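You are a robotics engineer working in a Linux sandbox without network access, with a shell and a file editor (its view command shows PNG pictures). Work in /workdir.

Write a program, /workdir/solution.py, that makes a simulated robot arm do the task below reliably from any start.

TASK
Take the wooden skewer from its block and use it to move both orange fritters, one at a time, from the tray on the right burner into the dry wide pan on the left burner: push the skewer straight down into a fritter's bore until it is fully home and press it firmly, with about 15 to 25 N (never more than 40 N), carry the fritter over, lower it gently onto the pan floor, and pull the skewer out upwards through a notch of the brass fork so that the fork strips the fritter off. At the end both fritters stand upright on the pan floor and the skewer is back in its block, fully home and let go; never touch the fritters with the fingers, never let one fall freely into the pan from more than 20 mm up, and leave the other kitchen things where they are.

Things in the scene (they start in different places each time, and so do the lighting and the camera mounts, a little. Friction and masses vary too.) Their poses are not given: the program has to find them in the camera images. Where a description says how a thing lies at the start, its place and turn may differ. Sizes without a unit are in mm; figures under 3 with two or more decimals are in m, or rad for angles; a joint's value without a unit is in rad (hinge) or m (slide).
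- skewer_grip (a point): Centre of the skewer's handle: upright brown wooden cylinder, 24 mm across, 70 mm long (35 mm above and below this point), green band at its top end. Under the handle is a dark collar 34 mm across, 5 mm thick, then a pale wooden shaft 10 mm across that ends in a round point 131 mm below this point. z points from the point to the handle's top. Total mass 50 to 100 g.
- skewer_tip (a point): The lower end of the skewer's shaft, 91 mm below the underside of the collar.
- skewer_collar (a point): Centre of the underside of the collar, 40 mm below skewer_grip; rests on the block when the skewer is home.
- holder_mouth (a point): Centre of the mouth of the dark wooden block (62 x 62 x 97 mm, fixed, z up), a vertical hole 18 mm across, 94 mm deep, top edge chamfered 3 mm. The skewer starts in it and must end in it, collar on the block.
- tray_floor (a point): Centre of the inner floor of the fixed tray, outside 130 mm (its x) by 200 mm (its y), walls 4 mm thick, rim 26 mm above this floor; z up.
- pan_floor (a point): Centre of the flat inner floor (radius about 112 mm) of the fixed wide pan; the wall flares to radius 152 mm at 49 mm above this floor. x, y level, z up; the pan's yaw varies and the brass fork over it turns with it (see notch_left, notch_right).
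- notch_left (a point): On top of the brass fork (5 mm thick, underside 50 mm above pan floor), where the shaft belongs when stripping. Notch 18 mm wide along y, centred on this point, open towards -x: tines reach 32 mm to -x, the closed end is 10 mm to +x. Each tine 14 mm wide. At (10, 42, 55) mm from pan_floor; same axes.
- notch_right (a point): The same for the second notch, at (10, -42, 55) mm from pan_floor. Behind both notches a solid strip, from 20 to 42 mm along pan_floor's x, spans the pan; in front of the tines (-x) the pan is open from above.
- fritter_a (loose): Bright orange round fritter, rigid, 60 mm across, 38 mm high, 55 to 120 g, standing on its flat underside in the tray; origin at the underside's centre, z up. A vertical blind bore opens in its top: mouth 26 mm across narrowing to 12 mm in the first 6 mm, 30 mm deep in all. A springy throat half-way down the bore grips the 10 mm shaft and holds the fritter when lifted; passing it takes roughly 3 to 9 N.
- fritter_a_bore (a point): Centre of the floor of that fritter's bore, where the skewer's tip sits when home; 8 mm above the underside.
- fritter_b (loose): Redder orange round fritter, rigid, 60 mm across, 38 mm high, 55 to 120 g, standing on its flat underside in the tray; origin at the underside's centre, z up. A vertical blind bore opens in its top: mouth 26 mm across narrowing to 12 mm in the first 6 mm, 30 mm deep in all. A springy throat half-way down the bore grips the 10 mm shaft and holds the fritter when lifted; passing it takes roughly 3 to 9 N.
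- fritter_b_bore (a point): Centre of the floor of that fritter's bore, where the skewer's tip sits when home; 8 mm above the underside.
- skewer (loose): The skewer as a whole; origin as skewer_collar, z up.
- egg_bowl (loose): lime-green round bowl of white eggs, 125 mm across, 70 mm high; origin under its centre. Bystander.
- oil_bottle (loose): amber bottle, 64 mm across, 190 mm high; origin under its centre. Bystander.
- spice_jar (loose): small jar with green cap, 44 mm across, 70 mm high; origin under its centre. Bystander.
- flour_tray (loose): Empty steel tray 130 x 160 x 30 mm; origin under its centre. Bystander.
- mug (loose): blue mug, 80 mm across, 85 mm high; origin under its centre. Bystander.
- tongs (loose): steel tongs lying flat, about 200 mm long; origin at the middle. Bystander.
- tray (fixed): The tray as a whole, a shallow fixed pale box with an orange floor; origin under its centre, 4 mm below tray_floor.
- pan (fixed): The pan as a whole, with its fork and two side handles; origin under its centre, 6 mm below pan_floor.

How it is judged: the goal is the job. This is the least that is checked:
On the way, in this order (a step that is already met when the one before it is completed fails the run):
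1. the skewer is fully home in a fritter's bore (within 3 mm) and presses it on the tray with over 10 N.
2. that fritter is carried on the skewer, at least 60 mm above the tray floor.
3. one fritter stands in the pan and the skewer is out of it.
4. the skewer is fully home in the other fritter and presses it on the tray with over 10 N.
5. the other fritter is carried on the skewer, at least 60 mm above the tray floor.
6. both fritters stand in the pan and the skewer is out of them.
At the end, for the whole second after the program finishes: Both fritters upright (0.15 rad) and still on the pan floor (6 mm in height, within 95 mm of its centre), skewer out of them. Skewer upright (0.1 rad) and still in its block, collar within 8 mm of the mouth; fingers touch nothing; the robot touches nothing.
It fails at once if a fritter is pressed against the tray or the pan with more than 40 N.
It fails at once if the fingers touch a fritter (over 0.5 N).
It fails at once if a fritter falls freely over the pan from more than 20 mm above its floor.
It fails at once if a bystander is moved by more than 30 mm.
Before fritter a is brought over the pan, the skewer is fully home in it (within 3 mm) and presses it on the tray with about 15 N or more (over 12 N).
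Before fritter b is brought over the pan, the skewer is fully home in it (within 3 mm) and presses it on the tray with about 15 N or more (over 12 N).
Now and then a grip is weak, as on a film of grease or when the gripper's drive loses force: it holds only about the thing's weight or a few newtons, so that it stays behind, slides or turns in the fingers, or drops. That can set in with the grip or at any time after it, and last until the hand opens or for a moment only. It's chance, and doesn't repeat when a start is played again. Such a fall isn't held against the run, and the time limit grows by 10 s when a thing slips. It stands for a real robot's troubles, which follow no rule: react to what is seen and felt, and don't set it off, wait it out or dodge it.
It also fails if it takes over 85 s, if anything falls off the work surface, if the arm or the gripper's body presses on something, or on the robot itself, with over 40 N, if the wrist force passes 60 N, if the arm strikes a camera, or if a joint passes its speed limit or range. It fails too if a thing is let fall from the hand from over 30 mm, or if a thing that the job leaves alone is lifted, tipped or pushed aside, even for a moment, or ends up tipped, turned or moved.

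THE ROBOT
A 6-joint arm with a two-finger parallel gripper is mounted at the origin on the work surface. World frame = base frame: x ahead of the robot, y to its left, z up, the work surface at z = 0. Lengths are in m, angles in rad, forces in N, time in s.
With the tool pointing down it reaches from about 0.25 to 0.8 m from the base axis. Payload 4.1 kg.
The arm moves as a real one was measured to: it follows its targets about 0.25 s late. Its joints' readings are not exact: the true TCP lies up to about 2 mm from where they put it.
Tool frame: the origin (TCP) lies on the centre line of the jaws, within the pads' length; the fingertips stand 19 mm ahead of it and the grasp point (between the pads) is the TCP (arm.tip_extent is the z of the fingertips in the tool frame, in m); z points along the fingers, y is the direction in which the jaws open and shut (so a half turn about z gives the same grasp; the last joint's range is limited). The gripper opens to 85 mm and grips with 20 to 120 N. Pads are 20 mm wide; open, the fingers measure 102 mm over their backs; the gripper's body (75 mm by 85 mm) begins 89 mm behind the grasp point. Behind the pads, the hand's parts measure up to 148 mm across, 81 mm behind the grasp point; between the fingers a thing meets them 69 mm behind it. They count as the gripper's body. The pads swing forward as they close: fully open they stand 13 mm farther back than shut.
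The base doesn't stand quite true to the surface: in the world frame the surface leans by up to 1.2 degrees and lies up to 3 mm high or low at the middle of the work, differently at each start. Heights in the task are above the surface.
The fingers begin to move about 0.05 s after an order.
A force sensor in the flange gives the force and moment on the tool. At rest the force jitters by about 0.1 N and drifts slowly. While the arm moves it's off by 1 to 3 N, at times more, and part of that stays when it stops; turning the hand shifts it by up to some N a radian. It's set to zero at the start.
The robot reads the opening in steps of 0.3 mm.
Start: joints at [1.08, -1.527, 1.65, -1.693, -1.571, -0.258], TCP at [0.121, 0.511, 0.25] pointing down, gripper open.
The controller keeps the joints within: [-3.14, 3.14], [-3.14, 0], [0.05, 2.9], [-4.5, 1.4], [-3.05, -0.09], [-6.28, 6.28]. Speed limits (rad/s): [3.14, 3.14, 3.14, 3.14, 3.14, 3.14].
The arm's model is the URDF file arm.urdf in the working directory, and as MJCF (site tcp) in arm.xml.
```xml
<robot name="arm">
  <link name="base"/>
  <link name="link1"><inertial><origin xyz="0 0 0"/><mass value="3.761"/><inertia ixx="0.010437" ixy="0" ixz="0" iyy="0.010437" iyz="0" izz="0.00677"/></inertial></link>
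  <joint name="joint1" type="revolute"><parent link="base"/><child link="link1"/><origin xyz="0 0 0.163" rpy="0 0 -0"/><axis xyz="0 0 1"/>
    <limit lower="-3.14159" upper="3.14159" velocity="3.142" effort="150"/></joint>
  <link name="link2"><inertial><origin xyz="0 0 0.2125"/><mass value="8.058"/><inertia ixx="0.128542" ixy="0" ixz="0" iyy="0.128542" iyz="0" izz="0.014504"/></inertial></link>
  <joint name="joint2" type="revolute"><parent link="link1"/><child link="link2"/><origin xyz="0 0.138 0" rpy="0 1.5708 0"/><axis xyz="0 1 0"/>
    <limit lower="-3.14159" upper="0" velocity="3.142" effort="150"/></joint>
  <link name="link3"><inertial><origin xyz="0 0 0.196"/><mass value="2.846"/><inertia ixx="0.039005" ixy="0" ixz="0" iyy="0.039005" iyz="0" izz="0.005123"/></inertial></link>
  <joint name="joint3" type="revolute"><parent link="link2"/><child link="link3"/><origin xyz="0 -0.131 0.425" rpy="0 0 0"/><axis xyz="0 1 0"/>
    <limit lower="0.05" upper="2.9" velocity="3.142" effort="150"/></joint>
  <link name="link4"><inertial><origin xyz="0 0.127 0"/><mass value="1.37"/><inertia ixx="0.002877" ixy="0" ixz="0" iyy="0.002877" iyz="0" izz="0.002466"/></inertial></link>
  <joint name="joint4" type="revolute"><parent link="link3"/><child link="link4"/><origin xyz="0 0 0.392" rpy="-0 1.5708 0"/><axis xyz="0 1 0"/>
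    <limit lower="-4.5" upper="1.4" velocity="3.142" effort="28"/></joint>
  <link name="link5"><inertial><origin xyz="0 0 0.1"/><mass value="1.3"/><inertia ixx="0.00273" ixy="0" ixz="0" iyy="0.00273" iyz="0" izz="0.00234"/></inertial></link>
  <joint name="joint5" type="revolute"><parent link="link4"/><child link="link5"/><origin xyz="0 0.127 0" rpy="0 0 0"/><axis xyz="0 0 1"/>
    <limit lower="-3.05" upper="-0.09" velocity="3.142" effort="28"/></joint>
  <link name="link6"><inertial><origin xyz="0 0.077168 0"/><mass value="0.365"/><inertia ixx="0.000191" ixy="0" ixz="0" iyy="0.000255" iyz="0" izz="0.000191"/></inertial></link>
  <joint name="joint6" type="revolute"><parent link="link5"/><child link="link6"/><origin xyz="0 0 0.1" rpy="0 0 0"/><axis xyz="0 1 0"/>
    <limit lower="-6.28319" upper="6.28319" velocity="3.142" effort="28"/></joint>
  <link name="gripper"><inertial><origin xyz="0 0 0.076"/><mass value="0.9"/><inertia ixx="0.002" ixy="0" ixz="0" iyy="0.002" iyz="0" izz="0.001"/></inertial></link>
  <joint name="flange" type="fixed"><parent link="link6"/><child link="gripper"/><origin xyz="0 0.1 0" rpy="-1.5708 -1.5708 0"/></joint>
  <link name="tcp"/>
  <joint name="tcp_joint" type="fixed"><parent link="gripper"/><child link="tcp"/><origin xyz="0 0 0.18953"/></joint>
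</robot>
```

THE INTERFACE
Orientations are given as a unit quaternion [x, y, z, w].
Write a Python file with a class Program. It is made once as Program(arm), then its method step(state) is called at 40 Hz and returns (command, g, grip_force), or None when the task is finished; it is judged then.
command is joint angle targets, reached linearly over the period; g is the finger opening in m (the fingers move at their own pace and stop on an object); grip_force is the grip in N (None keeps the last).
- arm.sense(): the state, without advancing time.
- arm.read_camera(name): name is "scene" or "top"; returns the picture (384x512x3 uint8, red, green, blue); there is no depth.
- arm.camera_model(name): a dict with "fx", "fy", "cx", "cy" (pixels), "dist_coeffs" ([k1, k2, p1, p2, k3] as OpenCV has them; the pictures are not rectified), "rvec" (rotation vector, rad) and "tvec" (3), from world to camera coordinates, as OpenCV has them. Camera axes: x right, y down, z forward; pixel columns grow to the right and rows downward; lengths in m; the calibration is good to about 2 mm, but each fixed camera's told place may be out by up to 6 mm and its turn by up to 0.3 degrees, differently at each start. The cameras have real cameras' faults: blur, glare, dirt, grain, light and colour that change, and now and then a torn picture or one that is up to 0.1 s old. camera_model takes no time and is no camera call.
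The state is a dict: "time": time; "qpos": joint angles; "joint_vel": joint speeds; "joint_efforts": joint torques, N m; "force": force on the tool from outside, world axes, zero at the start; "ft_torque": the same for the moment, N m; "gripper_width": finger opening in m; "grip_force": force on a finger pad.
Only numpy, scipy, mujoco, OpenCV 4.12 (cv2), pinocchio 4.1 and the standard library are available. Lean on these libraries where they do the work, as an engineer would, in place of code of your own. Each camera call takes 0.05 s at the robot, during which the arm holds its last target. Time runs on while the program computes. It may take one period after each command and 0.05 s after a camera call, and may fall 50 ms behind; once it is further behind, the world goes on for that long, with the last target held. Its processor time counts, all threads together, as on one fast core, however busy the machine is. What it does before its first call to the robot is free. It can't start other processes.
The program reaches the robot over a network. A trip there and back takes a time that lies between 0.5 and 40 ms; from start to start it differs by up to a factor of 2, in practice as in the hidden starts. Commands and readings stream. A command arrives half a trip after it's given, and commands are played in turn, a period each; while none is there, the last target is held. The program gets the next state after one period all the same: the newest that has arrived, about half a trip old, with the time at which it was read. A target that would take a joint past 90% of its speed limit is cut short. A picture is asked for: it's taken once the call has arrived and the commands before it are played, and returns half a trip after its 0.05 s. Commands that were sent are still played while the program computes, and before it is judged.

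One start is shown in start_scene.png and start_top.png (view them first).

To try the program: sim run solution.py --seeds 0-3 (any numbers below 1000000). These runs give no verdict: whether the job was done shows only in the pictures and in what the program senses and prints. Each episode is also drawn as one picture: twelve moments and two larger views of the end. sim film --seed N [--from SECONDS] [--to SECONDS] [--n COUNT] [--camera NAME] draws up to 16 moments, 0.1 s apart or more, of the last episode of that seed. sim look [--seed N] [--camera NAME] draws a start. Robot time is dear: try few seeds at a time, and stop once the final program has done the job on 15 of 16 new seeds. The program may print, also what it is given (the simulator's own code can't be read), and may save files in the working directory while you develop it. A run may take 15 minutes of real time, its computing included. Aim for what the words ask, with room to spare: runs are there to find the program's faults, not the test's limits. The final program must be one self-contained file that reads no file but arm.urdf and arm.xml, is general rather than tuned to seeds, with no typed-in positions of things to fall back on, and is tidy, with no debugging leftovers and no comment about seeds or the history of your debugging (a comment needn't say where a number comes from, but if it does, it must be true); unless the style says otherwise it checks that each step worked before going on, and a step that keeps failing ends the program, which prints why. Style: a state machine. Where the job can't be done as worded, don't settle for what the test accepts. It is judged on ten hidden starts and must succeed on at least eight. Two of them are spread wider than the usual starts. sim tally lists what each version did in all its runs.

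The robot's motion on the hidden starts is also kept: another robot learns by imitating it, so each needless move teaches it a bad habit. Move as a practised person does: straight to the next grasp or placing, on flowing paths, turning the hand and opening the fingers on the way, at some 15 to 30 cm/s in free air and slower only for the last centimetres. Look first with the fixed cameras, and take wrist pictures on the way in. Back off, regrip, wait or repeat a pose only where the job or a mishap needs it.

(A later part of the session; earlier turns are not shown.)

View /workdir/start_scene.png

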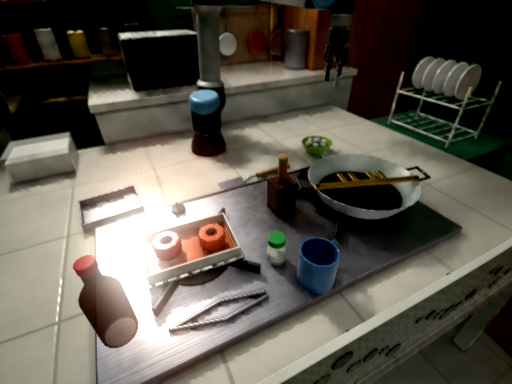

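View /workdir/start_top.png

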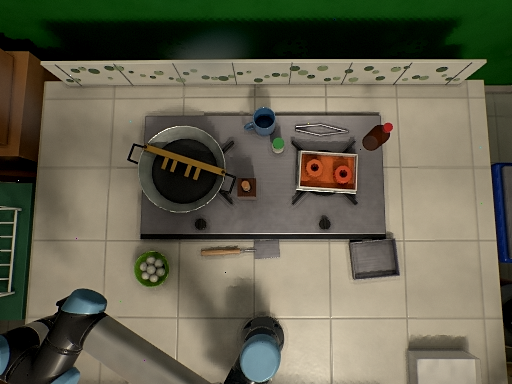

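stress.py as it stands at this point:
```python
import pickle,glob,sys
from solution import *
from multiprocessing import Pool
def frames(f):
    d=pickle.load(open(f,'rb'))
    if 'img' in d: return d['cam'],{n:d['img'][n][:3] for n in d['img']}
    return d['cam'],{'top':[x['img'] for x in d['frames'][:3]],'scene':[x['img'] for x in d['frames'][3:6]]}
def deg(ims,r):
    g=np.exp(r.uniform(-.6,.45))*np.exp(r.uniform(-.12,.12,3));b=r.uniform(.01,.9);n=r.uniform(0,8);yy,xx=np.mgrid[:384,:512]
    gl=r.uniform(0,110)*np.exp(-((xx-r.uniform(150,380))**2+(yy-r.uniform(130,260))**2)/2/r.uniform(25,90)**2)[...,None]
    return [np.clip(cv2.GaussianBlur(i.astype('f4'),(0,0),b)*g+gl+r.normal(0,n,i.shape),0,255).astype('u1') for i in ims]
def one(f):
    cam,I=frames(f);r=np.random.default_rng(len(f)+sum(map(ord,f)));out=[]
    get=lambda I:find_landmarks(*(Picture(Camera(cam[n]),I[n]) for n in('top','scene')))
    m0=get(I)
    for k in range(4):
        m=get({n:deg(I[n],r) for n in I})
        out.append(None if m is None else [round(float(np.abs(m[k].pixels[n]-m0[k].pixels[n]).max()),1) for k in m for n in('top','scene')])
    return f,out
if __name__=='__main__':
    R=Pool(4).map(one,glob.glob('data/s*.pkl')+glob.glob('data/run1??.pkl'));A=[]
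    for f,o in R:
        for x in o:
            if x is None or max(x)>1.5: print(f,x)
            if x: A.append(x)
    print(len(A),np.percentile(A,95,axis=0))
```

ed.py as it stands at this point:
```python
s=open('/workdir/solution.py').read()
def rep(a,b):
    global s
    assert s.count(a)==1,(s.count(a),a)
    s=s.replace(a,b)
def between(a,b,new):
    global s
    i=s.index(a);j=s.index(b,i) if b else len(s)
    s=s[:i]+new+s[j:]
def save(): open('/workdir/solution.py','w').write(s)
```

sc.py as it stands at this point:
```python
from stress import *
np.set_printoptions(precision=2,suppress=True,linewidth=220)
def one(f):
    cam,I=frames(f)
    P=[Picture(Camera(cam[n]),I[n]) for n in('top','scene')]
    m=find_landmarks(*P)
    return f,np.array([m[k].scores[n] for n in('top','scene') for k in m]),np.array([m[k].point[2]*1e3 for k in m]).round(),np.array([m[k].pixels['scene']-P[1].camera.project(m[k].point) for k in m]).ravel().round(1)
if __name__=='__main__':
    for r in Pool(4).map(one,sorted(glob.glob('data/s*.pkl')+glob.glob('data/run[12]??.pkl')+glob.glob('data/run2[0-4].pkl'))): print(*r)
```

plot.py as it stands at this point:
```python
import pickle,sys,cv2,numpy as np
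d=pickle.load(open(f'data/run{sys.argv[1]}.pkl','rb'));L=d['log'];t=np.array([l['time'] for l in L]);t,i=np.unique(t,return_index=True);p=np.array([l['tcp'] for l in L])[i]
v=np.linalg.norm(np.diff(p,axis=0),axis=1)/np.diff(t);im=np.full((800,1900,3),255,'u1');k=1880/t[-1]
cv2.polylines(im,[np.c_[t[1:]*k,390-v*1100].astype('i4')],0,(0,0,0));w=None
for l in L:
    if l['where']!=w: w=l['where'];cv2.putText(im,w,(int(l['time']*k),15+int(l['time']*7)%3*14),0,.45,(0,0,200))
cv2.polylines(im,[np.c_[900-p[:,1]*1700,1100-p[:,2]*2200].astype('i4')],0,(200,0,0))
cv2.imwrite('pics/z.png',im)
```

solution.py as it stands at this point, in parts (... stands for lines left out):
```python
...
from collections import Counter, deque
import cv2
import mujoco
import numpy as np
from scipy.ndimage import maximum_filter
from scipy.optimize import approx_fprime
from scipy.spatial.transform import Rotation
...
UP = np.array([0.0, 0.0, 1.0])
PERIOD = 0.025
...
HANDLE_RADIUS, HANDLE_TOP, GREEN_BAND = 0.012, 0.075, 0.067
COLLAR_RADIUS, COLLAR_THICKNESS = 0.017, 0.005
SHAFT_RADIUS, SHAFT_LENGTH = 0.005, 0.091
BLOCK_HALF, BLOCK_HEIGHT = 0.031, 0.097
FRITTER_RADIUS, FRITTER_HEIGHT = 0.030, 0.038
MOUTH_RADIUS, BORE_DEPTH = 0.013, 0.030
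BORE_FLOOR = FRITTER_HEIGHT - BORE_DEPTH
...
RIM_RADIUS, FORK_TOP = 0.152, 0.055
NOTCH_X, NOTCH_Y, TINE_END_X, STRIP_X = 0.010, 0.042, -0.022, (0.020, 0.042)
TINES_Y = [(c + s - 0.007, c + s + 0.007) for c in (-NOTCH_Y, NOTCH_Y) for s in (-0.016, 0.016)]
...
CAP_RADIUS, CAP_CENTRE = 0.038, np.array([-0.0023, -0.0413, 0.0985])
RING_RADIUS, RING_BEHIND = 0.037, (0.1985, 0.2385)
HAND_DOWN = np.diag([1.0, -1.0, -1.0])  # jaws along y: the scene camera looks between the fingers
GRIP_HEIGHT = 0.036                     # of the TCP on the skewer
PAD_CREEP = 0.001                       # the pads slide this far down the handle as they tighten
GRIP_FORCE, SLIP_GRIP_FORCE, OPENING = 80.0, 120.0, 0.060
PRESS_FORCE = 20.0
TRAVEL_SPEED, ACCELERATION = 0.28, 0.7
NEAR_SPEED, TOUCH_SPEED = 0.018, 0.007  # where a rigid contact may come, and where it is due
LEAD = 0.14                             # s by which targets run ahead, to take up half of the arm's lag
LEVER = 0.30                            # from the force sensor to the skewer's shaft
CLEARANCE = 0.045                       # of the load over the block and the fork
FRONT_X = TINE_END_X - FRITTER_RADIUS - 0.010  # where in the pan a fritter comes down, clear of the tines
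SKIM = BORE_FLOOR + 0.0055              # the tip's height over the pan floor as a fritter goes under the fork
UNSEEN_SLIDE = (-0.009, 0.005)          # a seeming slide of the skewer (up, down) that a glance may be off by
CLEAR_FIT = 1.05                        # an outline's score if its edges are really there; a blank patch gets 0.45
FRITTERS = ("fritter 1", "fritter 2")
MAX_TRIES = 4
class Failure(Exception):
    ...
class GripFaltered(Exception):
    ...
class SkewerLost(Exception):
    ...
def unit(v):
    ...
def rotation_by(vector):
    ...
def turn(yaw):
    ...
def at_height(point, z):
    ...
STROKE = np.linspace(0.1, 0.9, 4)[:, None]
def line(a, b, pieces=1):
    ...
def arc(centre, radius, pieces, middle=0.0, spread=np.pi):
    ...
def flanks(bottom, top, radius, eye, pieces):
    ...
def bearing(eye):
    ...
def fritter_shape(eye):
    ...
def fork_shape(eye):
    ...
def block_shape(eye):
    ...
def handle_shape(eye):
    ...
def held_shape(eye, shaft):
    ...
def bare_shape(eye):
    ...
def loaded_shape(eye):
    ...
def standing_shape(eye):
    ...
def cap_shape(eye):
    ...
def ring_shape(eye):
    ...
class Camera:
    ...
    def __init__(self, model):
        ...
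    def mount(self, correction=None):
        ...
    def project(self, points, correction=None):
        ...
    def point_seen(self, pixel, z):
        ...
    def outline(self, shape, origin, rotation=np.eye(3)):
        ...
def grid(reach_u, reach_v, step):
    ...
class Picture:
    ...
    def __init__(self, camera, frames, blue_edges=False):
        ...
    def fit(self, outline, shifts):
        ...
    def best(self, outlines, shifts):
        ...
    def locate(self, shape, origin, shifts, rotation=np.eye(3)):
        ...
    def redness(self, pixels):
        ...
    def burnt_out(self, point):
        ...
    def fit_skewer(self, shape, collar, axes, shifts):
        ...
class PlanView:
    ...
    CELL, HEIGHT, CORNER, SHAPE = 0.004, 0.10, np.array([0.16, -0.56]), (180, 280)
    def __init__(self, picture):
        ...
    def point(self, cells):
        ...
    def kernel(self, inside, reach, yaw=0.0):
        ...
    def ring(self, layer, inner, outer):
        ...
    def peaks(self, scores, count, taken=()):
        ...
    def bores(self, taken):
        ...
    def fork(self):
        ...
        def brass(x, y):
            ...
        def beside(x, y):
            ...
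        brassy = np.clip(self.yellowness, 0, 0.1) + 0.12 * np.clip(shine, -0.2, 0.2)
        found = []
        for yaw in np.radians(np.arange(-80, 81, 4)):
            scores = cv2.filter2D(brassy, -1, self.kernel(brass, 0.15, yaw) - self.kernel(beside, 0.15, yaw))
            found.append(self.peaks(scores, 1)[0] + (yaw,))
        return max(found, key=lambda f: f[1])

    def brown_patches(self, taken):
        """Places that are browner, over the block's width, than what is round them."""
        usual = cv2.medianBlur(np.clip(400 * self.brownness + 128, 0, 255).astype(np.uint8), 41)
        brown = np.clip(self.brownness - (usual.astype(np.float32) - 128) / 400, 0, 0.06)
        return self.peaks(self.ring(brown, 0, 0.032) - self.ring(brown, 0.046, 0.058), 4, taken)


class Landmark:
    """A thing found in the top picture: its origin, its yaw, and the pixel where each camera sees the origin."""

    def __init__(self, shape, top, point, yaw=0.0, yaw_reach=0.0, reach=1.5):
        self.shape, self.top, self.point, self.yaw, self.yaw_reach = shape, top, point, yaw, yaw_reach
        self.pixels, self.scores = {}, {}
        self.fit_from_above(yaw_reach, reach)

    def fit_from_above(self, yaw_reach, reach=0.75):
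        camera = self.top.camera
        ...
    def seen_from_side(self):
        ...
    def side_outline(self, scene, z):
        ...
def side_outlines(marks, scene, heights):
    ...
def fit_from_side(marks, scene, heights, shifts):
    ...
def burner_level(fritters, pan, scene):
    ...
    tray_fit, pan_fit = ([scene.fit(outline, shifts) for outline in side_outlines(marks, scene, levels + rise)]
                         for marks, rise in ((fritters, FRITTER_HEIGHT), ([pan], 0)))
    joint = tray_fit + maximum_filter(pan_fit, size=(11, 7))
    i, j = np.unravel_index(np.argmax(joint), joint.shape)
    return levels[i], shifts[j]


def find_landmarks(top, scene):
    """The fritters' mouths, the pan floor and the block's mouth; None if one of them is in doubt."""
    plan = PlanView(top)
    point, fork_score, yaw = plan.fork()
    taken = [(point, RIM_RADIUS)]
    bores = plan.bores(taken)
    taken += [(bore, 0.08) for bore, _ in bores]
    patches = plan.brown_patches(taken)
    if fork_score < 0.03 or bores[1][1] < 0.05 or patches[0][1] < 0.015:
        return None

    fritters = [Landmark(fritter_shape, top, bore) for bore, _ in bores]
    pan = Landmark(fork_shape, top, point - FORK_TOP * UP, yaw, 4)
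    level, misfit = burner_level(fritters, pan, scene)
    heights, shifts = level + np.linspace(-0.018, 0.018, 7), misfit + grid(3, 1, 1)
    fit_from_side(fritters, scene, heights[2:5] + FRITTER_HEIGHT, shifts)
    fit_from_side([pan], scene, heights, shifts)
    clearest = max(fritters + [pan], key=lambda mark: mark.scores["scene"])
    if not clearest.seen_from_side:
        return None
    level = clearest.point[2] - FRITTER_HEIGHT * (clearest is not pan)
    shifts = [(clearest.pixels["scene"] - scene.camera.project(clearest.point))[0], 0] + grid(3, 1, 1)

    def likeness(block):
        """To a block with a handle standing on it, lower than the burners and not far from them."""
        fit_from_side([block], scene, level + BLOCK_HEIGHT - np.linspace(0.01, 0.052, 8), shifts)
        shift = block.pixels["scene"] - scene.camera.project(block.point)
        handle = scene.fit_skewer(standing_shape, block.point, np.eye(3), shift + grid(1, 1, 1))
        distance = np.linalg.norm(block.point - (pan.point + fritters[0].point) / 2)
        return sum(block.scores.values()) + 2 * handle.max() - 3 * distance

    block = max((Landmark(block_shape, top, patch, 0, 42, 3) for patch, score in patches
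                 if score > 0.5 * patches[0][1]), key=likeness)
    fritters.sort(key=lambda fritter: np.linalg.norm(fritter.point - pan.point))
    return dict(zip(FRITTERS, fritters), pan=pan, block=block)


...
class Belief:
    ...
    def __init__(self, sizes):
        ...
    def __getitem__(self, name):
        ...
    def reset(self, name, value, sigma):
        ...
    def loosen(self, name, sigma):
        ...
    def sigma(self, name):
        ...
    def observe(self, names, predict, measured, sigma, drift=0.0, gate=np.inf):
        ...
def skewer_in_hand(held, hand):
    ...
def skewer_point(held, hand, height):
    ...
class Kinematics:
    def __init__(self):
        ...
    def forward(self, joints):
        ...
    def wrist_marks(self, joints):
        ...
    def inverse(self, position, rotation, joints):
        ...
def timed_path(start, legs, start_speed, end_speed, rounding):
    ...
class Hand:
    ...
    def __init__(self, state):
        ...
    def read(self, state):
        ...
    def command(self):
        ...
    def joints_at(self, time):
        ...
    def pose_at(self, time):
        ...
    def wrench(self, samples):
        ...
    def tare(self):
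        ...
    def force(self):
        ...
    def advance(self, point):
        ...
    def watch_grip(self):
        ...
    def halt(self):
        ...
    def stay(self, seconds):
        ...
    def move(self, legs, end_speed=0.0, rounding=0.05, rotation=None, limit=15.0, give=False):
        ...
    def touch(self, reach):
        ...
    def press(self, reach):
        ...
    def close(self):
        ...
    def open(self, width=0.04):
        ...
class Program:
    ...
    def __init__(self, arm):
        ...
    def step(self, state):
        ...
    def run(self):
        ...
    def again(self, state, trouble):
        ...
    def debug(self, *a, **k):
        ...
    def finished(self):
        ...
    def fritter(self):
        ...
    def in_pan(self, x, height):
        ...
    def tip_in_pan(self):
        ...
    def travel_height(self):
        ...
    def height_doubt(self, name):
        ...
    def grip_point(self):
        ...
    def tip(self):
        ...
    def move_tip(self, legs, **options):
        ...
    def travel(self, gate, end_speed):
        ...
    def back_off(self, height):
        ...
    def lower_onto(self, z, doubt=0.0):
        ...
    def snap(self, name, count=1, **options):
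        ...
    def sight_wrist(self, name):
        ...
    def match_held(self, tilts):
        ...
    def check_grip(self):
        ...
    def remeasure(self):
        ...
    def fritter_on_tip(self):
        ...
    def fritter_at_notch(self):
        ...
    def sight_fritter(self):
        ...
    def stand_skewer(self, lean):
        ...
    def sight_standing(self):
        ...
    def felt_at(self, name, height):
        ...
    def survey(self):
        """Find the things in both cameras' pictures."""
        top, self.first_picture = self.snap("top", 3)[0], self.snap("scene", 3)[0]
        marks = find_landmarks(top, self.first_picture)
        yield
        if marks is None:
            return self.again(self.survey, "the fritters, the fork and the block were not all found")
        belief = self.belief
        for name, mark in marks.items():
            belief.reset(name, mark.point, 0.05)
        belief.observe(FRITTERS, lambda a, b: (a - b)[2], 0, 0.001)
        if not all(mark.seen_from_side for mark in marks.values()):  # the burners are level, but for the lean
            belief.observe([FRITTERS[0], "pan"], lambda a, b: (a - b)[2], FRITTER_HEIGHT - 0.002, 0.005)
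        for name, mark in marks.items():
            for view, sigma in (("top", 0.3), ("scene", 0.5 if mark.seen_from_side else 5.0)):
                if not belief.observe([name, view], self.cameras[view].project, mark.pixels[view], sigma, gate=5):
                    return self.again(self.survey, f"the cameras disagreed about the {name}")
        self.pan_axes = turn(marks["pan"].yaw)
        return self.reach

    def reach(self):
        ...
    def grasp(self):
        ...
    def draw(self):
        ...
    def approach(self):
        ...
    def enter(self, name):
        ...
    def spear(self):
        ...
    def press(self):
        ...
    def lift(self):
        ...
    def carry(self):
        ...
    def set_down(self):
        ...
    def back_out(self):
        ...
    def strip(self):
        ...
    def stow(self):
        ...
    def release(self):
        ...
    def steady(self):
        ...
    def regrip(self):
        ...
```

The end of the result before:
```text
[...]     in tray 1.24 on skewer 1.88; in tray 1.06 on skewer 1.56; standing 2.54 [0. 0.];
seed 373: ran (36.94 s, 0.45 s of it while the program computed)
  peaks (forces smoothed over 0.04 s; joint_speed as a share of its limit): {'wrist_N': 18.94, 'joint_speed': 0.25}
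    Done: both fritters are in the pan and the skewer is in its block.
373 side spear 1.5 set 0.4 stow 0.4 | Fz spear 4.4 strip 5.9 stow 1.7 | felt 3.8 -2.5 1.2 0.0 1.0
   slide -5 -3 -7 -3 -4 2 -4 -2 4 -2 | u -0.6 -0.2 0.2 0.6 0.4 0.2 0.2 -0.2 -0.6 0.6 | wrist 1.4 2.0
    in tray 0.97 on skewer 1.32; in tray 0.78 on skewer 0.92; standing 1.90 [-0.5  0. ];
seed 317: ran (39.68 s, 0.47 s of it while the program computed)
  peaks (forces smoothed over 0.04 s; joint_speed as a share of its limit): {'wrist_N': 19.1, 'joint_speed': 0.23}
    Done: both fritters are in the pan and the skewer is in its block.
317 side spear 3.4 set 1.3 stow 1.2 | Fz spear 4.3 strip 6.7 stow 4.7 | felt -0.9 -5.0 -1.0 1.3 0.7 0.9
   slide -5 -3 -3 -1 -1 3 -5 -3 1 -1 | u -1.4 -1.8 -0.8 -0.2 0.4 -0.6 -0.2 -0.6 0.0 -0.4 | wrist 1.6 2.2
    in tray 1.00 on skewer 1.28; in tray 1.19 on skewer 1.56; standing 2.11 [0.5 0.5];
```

```bash
cd /workdir && cat > cand.py <<'E'
import sys,re
from stress import *
import solution
np.set_printoptions(precision=2,suppress=True,linewidth=200)
src=open('solution.py').read()
src=re.sub(r'(        distance = np.linalg.norm\(block.point.*\n)',r'\1        LOG.append((block,handle.max(),distance))\n',src)
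G={'LOG':[]};exec(src,G)
for f in sorted(glob.glob('data/s*.pkl')+glob.glob('data/run[1234]??.pkl')):
    cam,I=frames(f);G['LOG'].clear();P=[G['Picture'](G['Camera'](cam[n]),I[n]) for n in('top','scene')];m=G['find_landmarks'](*P)
    print(f[5:],' | '.join(('*' if b is m['block'] else ' ')+'%s %.1f %.1f h%.1f d%.2f'%(b.point[:2],b.scores['top'],b.scores['scene'],h,d) for b,h,d in G['LOG']))
    if '320' in f:
        T=[]
        for p,n in zip(P,('top','scene')):
            k=cv2.resize(I[n][0][100:310,110:430,::-1],None,fx=3,fy=3,interpolation=cv2.INTER_CUBIC)
            for b,_,_ in G['LOG']:
                o=p.camera.outline(block_shape,b.point,turn(b.yaw)).reshape(-1,2)+b.pixels[n]-p.camera.project(b.point)
                for q in o: cv2.circle(k,tuple(map(int,((q-[110,100]+.5)*3).round())),0,(0,255,0),2)
            T.append(k)
        cv2.imwrite('pics/z.png',np.hstack(T))
E
python cand.py
```

View /workdir/pics/z.png

```text
run100.pkl *[0.44 0.02] 2.4 2.4 h2.7 d0.15 |  [ 0.7 -0.4] 2.3 1.4 h0.9 d0.43 |  [ 0.71 -0.42] 1.9 1.2 h1.4 d0.45
run101.pkl *[0.47 0.03] 2.2 1.9 h2.4 d0.13 |  [ 0.7 -0.4] 2.2 1.3 h1.1 d0.40 |  [ 0.71 -0.4 ] 2.4 1.1 h1.3 d0.41
run102.pkl *[ 0.47 -0.03] 2.5 2.2 h2.5 d0.13 |  [ 0.69 -0.39] 2.5 1.4 h1.1 d0.43
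run103.pkl *[ 0.57 -0.03] 2.7 2.2 h2.4 d0.06 |  [ 0.69 -0.39] 2.1 1.4 h1.0 d0.42 |  [ 0.69 -0.39] 1.9 1.4 h1.0 d0.42 |  [0.33 0.32] 1.8 1.1 h0.8 d0.39
run104.pkl *[0.46 0.01] 2.4 2.2 h2.3 d0.13 |  [ 0.69 -0.4 ] 2.4 1.4 h0.9 d0.44 |  [ 0.7  -0.41] 2.0 1.3 h0.8 d0.46 |  [0.26 0.37] 1.6 1.1 h0.7 d0.46
run105.pkl *[0.43 0.06] 2.5 2.1 h2.2 d0.15 |  [ 0.71 -0.39] 2.2 1.2 h0.8 d0.44 |  [ 0.7  -0.38] 2.1 1.1 h0.5 d0.44
run106.pkl *[0.43 0.03] 3.1 2.7 h2.8 d0.18 |  [ 0.74 -0.39] 2.4 1.5 h0.8 d0.40 |  [ 0.76 -0.39] 2.0 1.4 h0.9 d0.41 |  [0.23 0.27] 1.9 1.0 h0.6 d0.47
run107.pkl *[ 0.56 -0.04] 2.5 2.8 h2.9 d0.07 |  [ 0.71 -0.41] 2.3 1.4 h0.8 d0.44 |  [ 0.71 -0.41] 2.2 1.3 h1.4 d0.44 |  [ 0.33 -0.32] 1.7 1.0 h1.0 d0.39
run108.pkl *[ 0.51 -0.04] 2.4 2.1 h2.3 d0.08 |  [ 0.69 -0.39] 2.4 1.4 h1.0 d0.42 |  [ 0.7 -0.4] 2.2 1.2 h0.8 d0.43 |  [0.29 0.19] 1.3 0.8 h0.5 d0.34
run109.pkl *[ 0.44 -0.03] 2.5 1.8 h2.1 d0.13 |  [ 0.69 -0.4 ] 2.3 1.0 h0.8 d0.42 |  [ 0.69 -0.4 ] 2.3 0.9 h1.2 d0.43
run110.pkl *[0.47 0.  ] 2.2 2.0 h2.1 d0.10 |  [ 0.69 -0.4 ] 2.2 1.2 h0.8 d0.45 |  [ 0.72 -0.  ] 1.9 1.5 h1.2 d0.18 |  [0.36 0.21] 1.6 0.8 h0.5 d0.27
run111.pkl *[ 0.47 -0.05] 2.5 2.0 h2.6 d0.11 |  [ 0.69 -0.41] 2.6 1.5 h1.3 d0.42 |  [ 0.71 -0.42] 2.1 1.4 h1.5 d0.44 |  [ 0.33 -0.33] 1.7 1.1 h0.9 d0.40
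run203.pkl *[ 0.44 -0.01] 2.6 1.3 h1.4 d0.16 |  [ 0.7  -0.39] 2.3 0.5 h0.4 d0.44 |  [ 0.71 -0.4 ] 2.0 0.4 h0.4 d0.46
run317.pkl *[ 0.52 -0.01] 2.5 2.7 h2.2 d0.07 |  [ 0.69 -0.39] 2.2 1.3 h0.9 d0.38 |  [ 0.78 -0.1 ] 1.3 0.8 h1.0 d0.22 |  [0.74 0.37] 1.3 0.5 h0.4 d0.45
run320.pkl  [ 0.69 -0.39] 1.9 1.4 h0.9 d0.38 | *[0.65 0.07] 1.4 1.6 h1.1 d0.12 |  [ 0.31 -0.26] 1.3 0.8 h0.5 d0.35 |  [ 0.67 -0.37] 1.5 1.0 h0.8 d0.36
run326.pkl *[ 0.51 -0.01] 3.0 1.6 h2.1 d0.07 |  [ 0.67 -0.37] 2.1 0.8 h0.7 d0.42 |  [ 0.7 -0.4] 2.4 1.1 h0.8 d0.45 |  [0.26 0.2 ] 1.1 0.7 h0.6 d0.35
run373.pkl *[ 0.46 -0.02] 2.5 1.9 h1.6 d0.14 |  [ 0.69 -0.4 ] 2.4 0.8 h0.8 d0.44 |  [ 0.7 -0.4] 2.0 0.8 h0.9 d0.45
run402.pkl  [ 0.69 -0.39] 2.2 1.4 h0.9 d0.44 | *[ 0.55 -0.02] 1.5 2.8 h2.3 d0.06 |  [ 0.69 -0.4 ] 2.1 1.3 h0.9 d0.44 |  [0.27 0.13] 1.0 0.9 h0.6 d0.31
s0.pkl *[ 0.55 -0.03] 1.9 2.5 h2.7 d0.08 |  [ 0.74 -0.37] 2.1 1.4 h0.7 d0.44 |  [ 0.73 -0.37] 2.1 1.3 h0.8 d0.44 |  [0.31 0.23] 1.3 1.0 h1.1 d0.33
s1.pkl *[ 0.51 -0.03] 2.0 2.4 h2.2 d0.10 |  [ 0.71 -0.39] 2.1 1.3 h0.8 d0.38 |  [ 0.72 -0.4 ] 1.9 1.2 h1.1 d0.40
s10.pkl *[ 0.49 -0.03] 2.2 2.4 h2.5 d0.10 |  [ 0.69 -0.39] 2.1 1.4 h0.8 d0.41 |  [ 0.71 -0.4 ] 1.9 1.2 h1.3 d0.43
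s11.pkl *[ 0.58 -0.  ] 2.0 1.9 h2.3 d0.07 |  [ 0.69 -0.39] 1.9 1.5 h0.9 d0.41 |  [ 0.69 -0.4 ] 1.9 1.2 h1.0 d0.42
s12.pkl *[ 0.49 -0.01] 2.7 1.8 h2.2 d0.10 |  [ 0.7  -0.39] 2.6 1.4 h0.9 d0.43 |  [ 0.7 -0.4] 2.6 1.1 h0.9 d0.44
s13.pkl *[ 0.45 -0.  ] 2.6 2.2 h2.6 d0.15 |  [ 0.69 -0.39] 2.3 1.3 h0.8 d0.45 |  [ 0.7 -0.4] 2.0 1.3 h1.3 d0.47 |  [ 0.34 -0.34] 1.6 1.1 h0.9 d0.45
s14.pkl *[ 0.57 -0.05] 2.4 1.6 h2.1 d0.08 |  [ 0.69 -0.39] 2.2 1.3 h0.9 d0.43
s15.pkl *[0.45 0.02] 3.0 2.4 h2.4 d0.14 |  [ 0.72 -0.38] 2.4 1.5 h0.8 d0.43
s16.pkl *[ 0.46 -0.01] 2.3 1.8 h2.2 d0.12 |  [ 0.7 -0.4] 2.3 0.9 h0.5 d0.43 |  [ 0.7 -0.4] 2.3 0.8 h0.7 d0.43 |  [0.33 0.12] 1.4 1.1 h0.7 d0.28
s17.pkl *[0.42 0.05] 2.1 2.4 h2.5 d0.16 |  [ 0.69 -0.4 ] 2.1 1.3 h1.0 d0.43 |  [ 0.71 -0.41] 1.8 1.1 h1.0 d0.45
s18.pkl *[0.62 0.  ] 2.1 2.1 h2.2 d0.07 |  [ 0.69 -0.39] 2.2 1.4 h0.9 d0.44 |  [ 0.71 -0.4 ] 1.8 1.3 h1.3 d0.45 |  [0.32 0.21] 1.5 0.9 h0.6 d0.32
s19.pkl *[ 0.51 -0.02] 2.4 1.9 h2.6 d0.09 |  [ 0.7  -0.38] 2.3 1.4 h1.0 d0.45 |  [ 0.72 -0.4 ] 2.0 1.2 h1.2 d0.47
s2.pkl *[ 0.59 -0.05] 1.9 1.6 h2.3 d0.07 |  [ 0.7  -0.39] 2.4 1.4 h1.0 d0.41 |  [ 0.71 -0.4 ] 2.3 1.3 h1.4 d0.41 |  [0.24 0.26] 1.7 0.6 h0.5 d0.46
s3.pkl *[ 0.49 -0.05] 2.1 1.7 h2.3 d0.06 |  [ 0.69 -0.4 ] 2.1 1.3 h0.8 d0.39 |  [ 0.7 -0.4] 2.2 1.2 h1.0 d0.40
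s4.pkl *[ 0.46 -0.03] 2.3 2.3 h2.6 d0.14 |  [ 0.69 -0.39] 2.2 1.4 h0.7 d0.42 |  [ 0.71 -0.4 ] 1.9 1.2 h1.3 d0.43 |  [0.33 0.17] 1.5 1.0 h0.7 d0.31
s5.pkl *[ 0.56 -0.06] 2.3 2.8 h2.4 d0.06 |  [ 0.69 -0.4 ] 2.0 1.5 h0.9 d0.40 |  [ 0.69 -0.4 ] 1.9 1.3 h1.2 d0.40
s6.pkl *[ 0.45 -0.03] 2.6 1.9 h2.3 d0.15 |  [ 0.69 -0.39] 2.2 1.4 h0.8 d0.42 |  [ 0.71 -0.4 ] 2.0 1.3 h1.3 d0.43 |  [0.26 0.16] 1.2 0.8 h1.0 d0.37
s7.pkl *[ 0.43 -0.03] 2.5 2.3 h2.6 d0.15 |  [ 0.69 -0.39] 2.1 1.3 h0.9 d0.45 |  [ 0.7 -0.4] 2.3 1.1 h0.9 d0.45 |  [0.28 0.19] 1.3 1.0 h0.7 d0.32
s8.pkl *[0.49 0.03] 2.9 1.9 h2.2 d0.10 |  [ 0.7  -0.41] 2.5 1.1 h0.7 d0.41 |  [ 0.7  -0.42] 2.0 0.8 h0.8 d0.42 |  [ 0.33 -0.37] 1.9 1.0 h0.8 d0.43
s9.pkl *[0.49 0.02] 2.2 2.9 h2.7 d0.09 |  [ 0.73 -0.38] 2.1 1.4 h0.8 d0.43 |  [ 0.73 -0.38] 2.1 1.3 h1.2 d0.43
```

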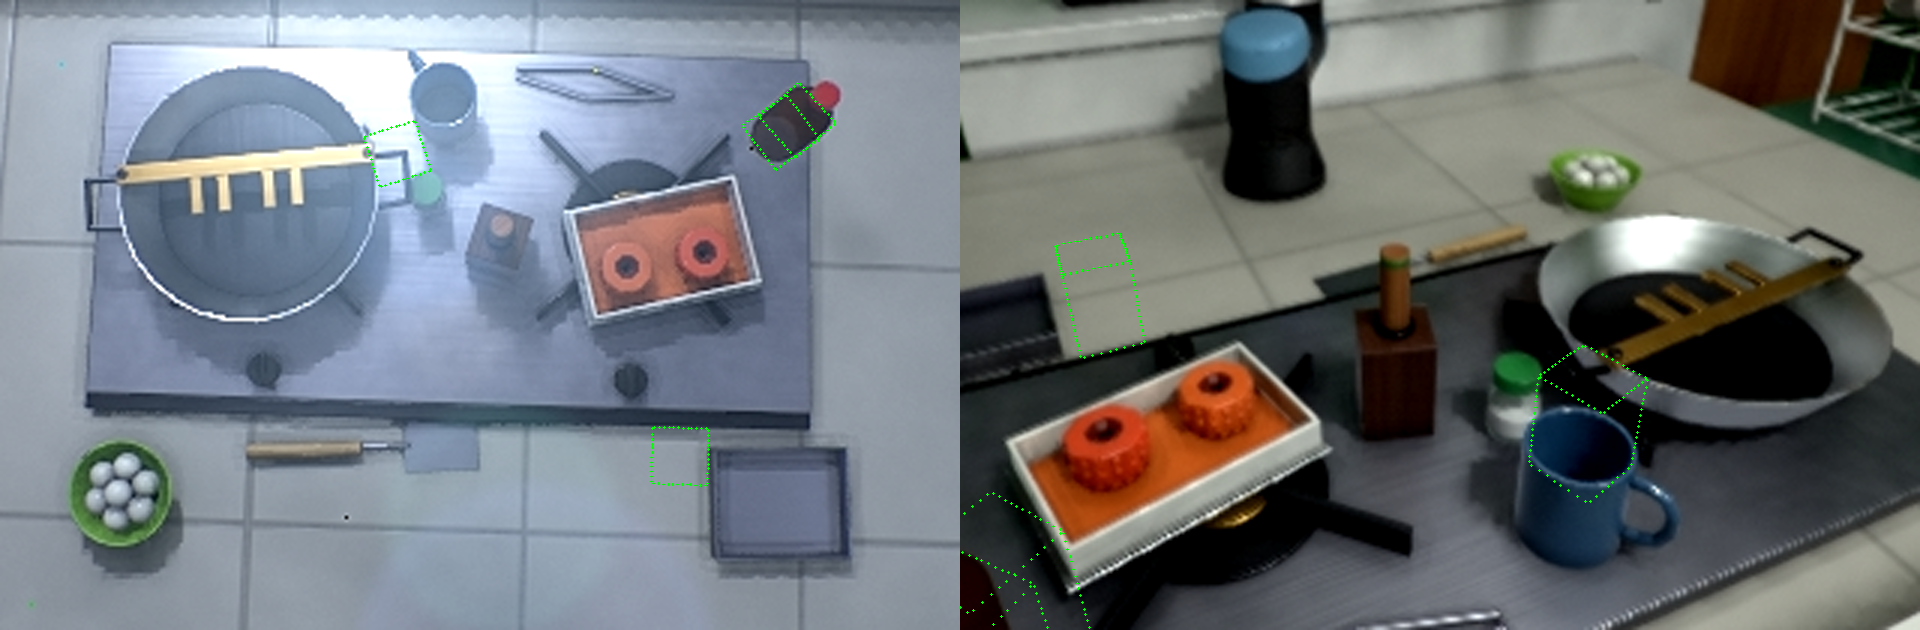

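```bash
cd /workdir && cat > bt.py <<'E'
from stress import *
d=pickle.load(open('data/run203.pkl','rb'));P=[];r=np.random.default_rng(0)
def prep(cam,ims):
    top=Picture(Camera(cam),ims);plan=PlanView(top)
    p,fs,yaw=plan.fork();taken=[(p,RIM_RADIUS)];b=plan.bores(taken);taken+=[(x,.08) for x,_ in b]
    return top,plan,taken,(p+b[0][0])/2
for f in sorted(glob.glob('looks/top_*.png')):
    im=cv2.imread(f)[...,::-1];top,plan,taken,mid=prep(d['cam']['top'],[im])
    if '320' in f: truth=top.camera.point_seen((110+499/3,90+268/3),.1)
    else: truth=[x for x,_ in plan.brown_patches(taken) if .38<x[0]<.65 and abs(x[1])<.1][0]
    P.append((f[-7:-4],plan,taken,truth,mid))
    yy,xx=np.mgrid[:384,:512];g=np.exp(-((xx-r.uniform(200,320))**2+(yy-r.uniform(130,230))**2)/2/r.uniform(40,100)**2)[...,None]
    v=np.clip(im+g*r.uniform(40,110)*r.uniform(.55,1.1,3),0,255)
    P.append((f[-7:-4]+'v',prep(d['cam']['top'],[v])[1],taken,truth,mid))
cam,I=frames('data/run320.pkl');top,plan,taken,mid=prep(cam['top'],I['top']);P.append(('r320',plan,taken,top.camera.point_seen((110+499/3,100+238/3),.1),mid))
def med(self,k):
    q=np.clip(self.brownness*400+128,0,255).astype(np.uint8)
    return (cv2.medianBlur(q,k).astype(np.float32)-128)/400
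for k,h,dk,ds in ((41,0,0,0),(41,.5,0,0),(41,.5,.1,0),(41,.5,.2,0),(31,.5,.1,0),(41,1,.1,0),(41,.5,.1,.1),(41,.5,.2,.1),(31,1,.2,.1)):
    out=[];ranks=[]
    for f,self,taken,truth,mid in P:
        brown=np.clip(self.brownness-med(self,k),0,.06)
        dark=np.clip(self.ring(self.brightness,.04,.05)-self.ring(self.brightness,.018,.03),-.15,.15)
        s=self.ring(brown,0,0.032)+h*self.ring(brown,0,.012)-(1+h)*self.ring(brown,0.046,0.058)+dk*dark-ds*np.linalg.norm(self.points-mid,axis=-1)
        pa=self.peaks(s,6,taken)
        e=[np.linalg.norm((x-truth)[:2]) for x,_ in pa];i=int(np.argmin(e))
        if e[i]>.013: out.append((f,'miss',round(e[i]*1e3)))
        elif i>1: out.append((f,i))
        ranks.append(i)
    print(k,h,dk,ds,np.bincount(ranks),out)
E
python bt.py
```

```text
41 0 0 0 [224   9   5   3] [('320', 'miss', 138), ('320v', 'miss', 40), ('324v', 'miss', 34), ('339v', 2), ('347v', 2), ('348v', 2), ('357v', 2), ('358v', 'miss', 20), ('402', 2), ('r320', 'miss', 168)]
41 0.5 0 0 [223  15   2   0   0   1] [('303v', 'miss', 20), ('320', 'miss', 164), ('320v', 'miss', 151), ('324v', 'miss', 32), ('330v', 'miss', 16), ('339v', 2), ('357v', 'miss', 14), ('358v', 'miss', 16), ('398v', 'miss', 14), ('r320', 'miss', 170)]
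41 0.5 0.1 0 [223  12   5   1] [('303v', 'miss', 20), ('320', 'miss', 17), ('320v', 'miss', 17), ('324v', 'miss', 20), ('330v', 'miss', 16), ('339v', 2), ('357v', 2), ('358v', 'miss', 16), ('398v', 'miss', 14), ('r320', 'miss', 16)]
41 0.5 0.2 0 [222  12   7] [('303v', 'miss', 20), ('320', 'miss', 17), ('320v', 2), ('324v', 'miss', 20), ('330v', 'miss', 16), ('339v', 2), ('357v', 2), ('358v', 'miss', 16), ('398v', 'miss', 14), ('402v', 2), ('r320', 'miss', 16)]
31 0.5 0.1 0 [225   9   6   1] [('303v', 'miss', 20), ('320', 'miss', 17), ('320v', 'miss', 17), ('324v', 'miss', 20), ('330v', 'miss', 16), ('339v', 2), ('357v', 2), ('358v', 'miss', 16), ('398v', 'miss', 14), ('402', 2), ('r320', 'miss', 16)]
41 1 0.1 0 [224  11   4   1   1] [('303v', 'miss', 20), ('320', 'miss', 17), ('320v', 'miss', 17), ('324v', 'miss', 20), ('330v', 'miss', 16), ('339v', 2), ('357v', 2), ('358v', 'miss', 16), ('398v', 'miss', 14), ('r320', 'miss', 16)]
41 0.5 0.1 0.1 [241] [('303v', 'miss', 20), ('320', 'miss', 17), ('320v', 'miss', 17), ('324v', 'miss', 20), ('330v', 'miss', 16), ('358v', 'miss', 16), ('398v', 'miss', 14), ('r320', 'miss', 20)]
41 0.5 0.2 0.1 [240   1] [('303v', 'miss', 20), ('320', 'miss', 17), ('324v', 'miss', 20), ('330v', 'miss', 16), ('358v', 'miss', 16), ('398v', 'miss', 14), ('r320', 'miss', 20)]
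31 1 0.2 0.1 [239   2] [('303v', 'miss', 20), ('320', 'miss', 17), ('320v', 'miss', 17), ('324v', 'miss', 20), ('330v', 'miss', 16), ('398v', 'miss', 14), ('r320', 'miss', 16)]
```

```bash
cd /workdir && python - <<'E'
from ed import *
between("    def brown_patches(self, taken):","\n\n\nclass Landmark",'''    def brown_patches(self, taken, middle):
        """Places that are browner and darker, over the block's width, than what is round them; near ones first."""
        usual = cv2.medianBlur(np.clip(400 * self.brownness + 128, 0, 255).astype(np.uint8), 41)
        brown = np.clip(self.brownness - (usual.astype(np.float32) - 128) / 400, 0, 0.06)
        browner = self.ring(brown, 0, 0.032) + 0.5 * self.ring(brown, 0, 0.012) - 1.5 * self.ring(brown, 0.046, 0.058)
        darker = self.ring(self.brightness, 0.04, 0.05) - self.ring(self.brightness, 0.018, 0.03)
        distance = np.linalg.norm(self.points - middle, axis=-1)
        return self.peaks(browner + 0.15 * np.clip(darker, -0.15, 0.15) - 0.1 * distance, 3, taken)''')
rep('''    taken += [(bore, 0.08) for bore, _ in bores]
    patches = plan.brown_patches(taken)
    if fork_score < 0.03 or bores[1][1] < 0.05 or patches[0][1] < 0.015:
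        return None
''','''    if fork_score < 0.03 or bores[1][1] < 0.05:
        return None
    middle = (point + bores[0][0]) / 2
    patches = plan.brown_patches(taken + [(bore, 0.08) for bore, _ in bores], middle)
''')
between("        distance = np.linalg.norm(block.point - (pan","    fritters.sort(",'''        distance = np.linalg.norm(block.point - middle)
        return sum(block.scores.values()) + 2 * handle.max() - 3 * distance

    blocks = [Landmark(block_shape, top, patch, 0, 42, 6) for patch, _ in patches]
    scores = [likeness(block) for block in blocks]
    if max(scores) < 5.0:
        return None
''')
rep("pan=pan, block=block)","pan=pan, block=blocks[np.argmax(scores)])")
save()
E
python cand.py | grep -v '^s' | cut -c1-150; python - <<'E'
from stress import *
import importlib.util,time
sp=importlib.util.spec_from_file_location('v1','final_v1.py');v1=importlib.util.module_from_spec(sp);sp.loader.exec_module(v1)
w=[]
for f in sorted(glob.glob('data/s*.pkl')+glob.glob('data/run[1234]??.pkl')):
    cam,I=frames(f);t=time.time()
    a=find_landmarks(*(Picture(Camera(cam[n]),I[n]) for n in('top','scene')));t=time.time()-t;b=v1.find_landmarks(*(v1.Picture(v1.Camera(cam[n]),I[n]) for n in('top','scene')))
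    w.append((round(float(max(np.abs(a[k].pixels[n]-b[k].pixels[n]).max() for k in a for n in('top','scene'))),2),f,round(t,2)))
print(sorted(w)[-5:])
d=pickle.load(open('data/run203.pkl','rb'));r=np.random.default_rng(0);bad=[]
def blk(im):
    top=Picture(Camera(d['cam']['top']),[im]);plan=PlanView(top)
    p,fs,yaw=plan.fork();taken=[(p,RIM_RADIUS)];b=plan.bores(taken);taken+=[(x,.08) for x,_ in b]
    return Landmark(block_shape,top,plan.brown_patches(taken,(p+b[0][0])/2)[0][0],0,42,6)
T=[]
for f in sorted(glob.glob('looks/top_*.png')):
    im=cv2.imread(f)[...,::-1];a=blk(im)
    yy,xx=np.mgrid[:384,:512];g=np.exp(-((xx-r.uniform(200,320))**2+(yy-r.uniform(130,230))**2)/2/r.uniform(40,100)**2)[...,None]
    b=blk(np.clip(im+g*r.uniform(40,110)*r.uniform(.55,1.1,3),0,255));e=np.abs(a.pixels['top']-b.pixels['top']).max()
    if e>.6: bad.append((f,round(e,1)))
    u,v=a.pixels['top'].astype(int);k=cv2.resize(im[v-20:v+20,u-20:u+20,::-1],None,fx=3,fy=3,interpolation=cv2.INTER_CUBIC)
    for q in a.top.camera.outline(block_shape,a.point,turn(a.yaw)).reshape(-1,2)[::2]: cv2.circle(k,tuple(map(int,((q-[u-20,v-20]+.5)*3-.5).round())),0,(0,255,0),1)
    T.append(k)
print(bad);cv2.imwrite('pics/z.png',np.vstack([np.hstack(T[i:i+15]) for i in range(0,120,15)]))
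E
python stress.py
```

View /workdir/pics/z.png

```text
run100.pkl *[0.44 0.02] 2.4 2.4 h2.8 d0.15 |  [ 0.7 -0.4] 2.3 1.4 h0.9 d0.43 |  [0.39 0.2 ] 1.6 1.6 h1.1 d0.28
run101.pkl *[0.47 0.03] 2.2 1.9 h2.4 d0.12 |  [ 0.7 -0.4] 2.3 1.1 h0.9 d0.40 |  [ 0.7 -0.4] 2.3 1.1 h1.0 d0.40
run102.pkl *[ 0.47 -0.03] 2.5 2.2 h2.5 d0.13 |  [ 0.69 -0.39] 2.5 1.4 h1.1 d0.43 |  [ 0.53 -0.16] 1.9 1.5 h0.7 d0.20
run103.pkl *[ 0.57 -0.03] 2.7 2.2 h2.4 d0.04 |  [ 0.69 -0.39] 2.1 1.4 h0.9 d0.42 |  [0.33 0.32] 1.8 1.1 h0.8 d0.39
run104.pkl *[0.46 0.01] 2.4 2.2 h2.3 d0.12 |  [ 0.69 -0.4 ] 2.5 1.4 h0.8 d0.44 |  [ 0.51 -0.12] 1.6 1.2 h0.6 d0.17
run105.pkl *[0.43 0.06] 2.6 2.1 h2.2 d0.15 |  [ 0.71 -0.39] 2.2 1.2 h0.7 d0.44 |  [0.27 0.12] 1.2 1.1 h0.7 d0.32
run106.pkl *[0.43 0.03] 3.1 2.7 h2.7 d0.18 |  [ 0.73 -0.38] 2.3 1.5 h0.8 d0.39 |  [0.46 0.08] 1.8 1.4 h1.0 d0.17
run107.pkl *[ 0.56 -0.04] 2.5 2.8 h2.9 d0.05 |  [ 0.7 -0.4] 2.2 1.3 h0.8 d0.43 |  [0.33 0.06] 1.5 1.2 h0.9 d0.24
run108.pkl *[ 0.51 -0.04] 2.4 2.1 h2.3 d0.08 |  [ 0.69 -0.39] 2.4 1.4 h1.0 d0.42 |  [ 0.7 -0.4] 2.5 1.2 h1.0 d0.43
run109.pkl *[ 0.44 -0.03] 2.5 1.8 h2.1 d0.12 |  [ 0.69 -0.4 ] 2.3 1.0 h0.8 d0.42 |  [0.33 0.01] 1.3 1.0 h0.7 d0.24
run110.pkl *[0.47 0.  ] 2.2 2.0 h2.1 d0.08 |  [ 0.72 -0.  ] 1.9 1.5 h1.2 d0.17 |  [ 0.69 -0.4 ] 2.2 1.2 h0.8 d0.44
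run111.pkl *[ 0.47 -0.05] 2.5 2.0 h2.6 d0.10 |  [ 0.69 -0.4 ] 2.5 1.4 h1.1 d0.42 |  [ 0.33 -0.05] 1.3 1.5 h1.1 d0.24
run203.pkl *[ 0.44 -0.01] 2.6 1.3 h1.4 d0.14 |  [ 0.7  -0.39] 2.3 0.5 h0.4 d0.44 |  [ 0.39 -0.21] 1.8 0.4 h0.4 d0.31
run317.pkl *[ 0.52 -0.01] 2.5 2.7 h2.2 d0.06 |  [ 0.77 -0.08] 1.3 0.7 h1.0 d0.21 |  [ 0.62 -0.12] 1.5 1.2 h1.1 d0.10
run320.pkl *[ 0.55 -0.06] 1.6 1.7 h2.3 d0.04 |  [ 0.69 -0.39] 1.9 1.4 h0.9 d0.38 |  [ 0.7  -0.39] 1.8 1.2 h0.9 d0.39
run326.pkl *[ 0.51 -0.01] 3.0 1.6 h2.1 d0.06 |  [ 0.7  -0.41] 2.6 1.1 h0.8 d0.46 |  [0.62 0.09] 1.8 1.2 h1.1 d0.09
run373.pkl *[ 0.46 -0.02] 2.5 1.9 h1.6 d0.13 |  [ 0.69 -0.39] 2.4 0.8 h0.3 d0.44 |  [ 0.37 -0.21] 1.6 0.5 h0.4 d0.31
run402.pkl *[ 0.55 -0.02] 1.5 2.8 h2.3 d0.04 |  [ 0.69 -0.39] 2.2 1.4 h0.9 d0.44 |  [ 0.69 -0.39] 2.2 1.4 h0.9 d0.44
[(0.11, 'data/s18.pkl', 1.65), (0.13, 'data/s3.pkl', 1.17), (0.16, 'data/run402.pkl', 1.18), (0.18, 'data/s14.pkl', 1.66), (149.02, 'data/run320.pkl', 1.18)]
[]
data/s7.pkl [0.0, 0.0, 0.1, 0.2, 0.0, 2.1, 0.0, 0.0]
data/s9.pkl [0.0, 0.1, 0.0, 0.0, 0.2, 6.4, 0.2, 0.3]
data/s11.pkl None
data/run105.pkl None
126 [0.2 0.3 0.2 0.4 0.2 0.4 0.2 0.3]
```

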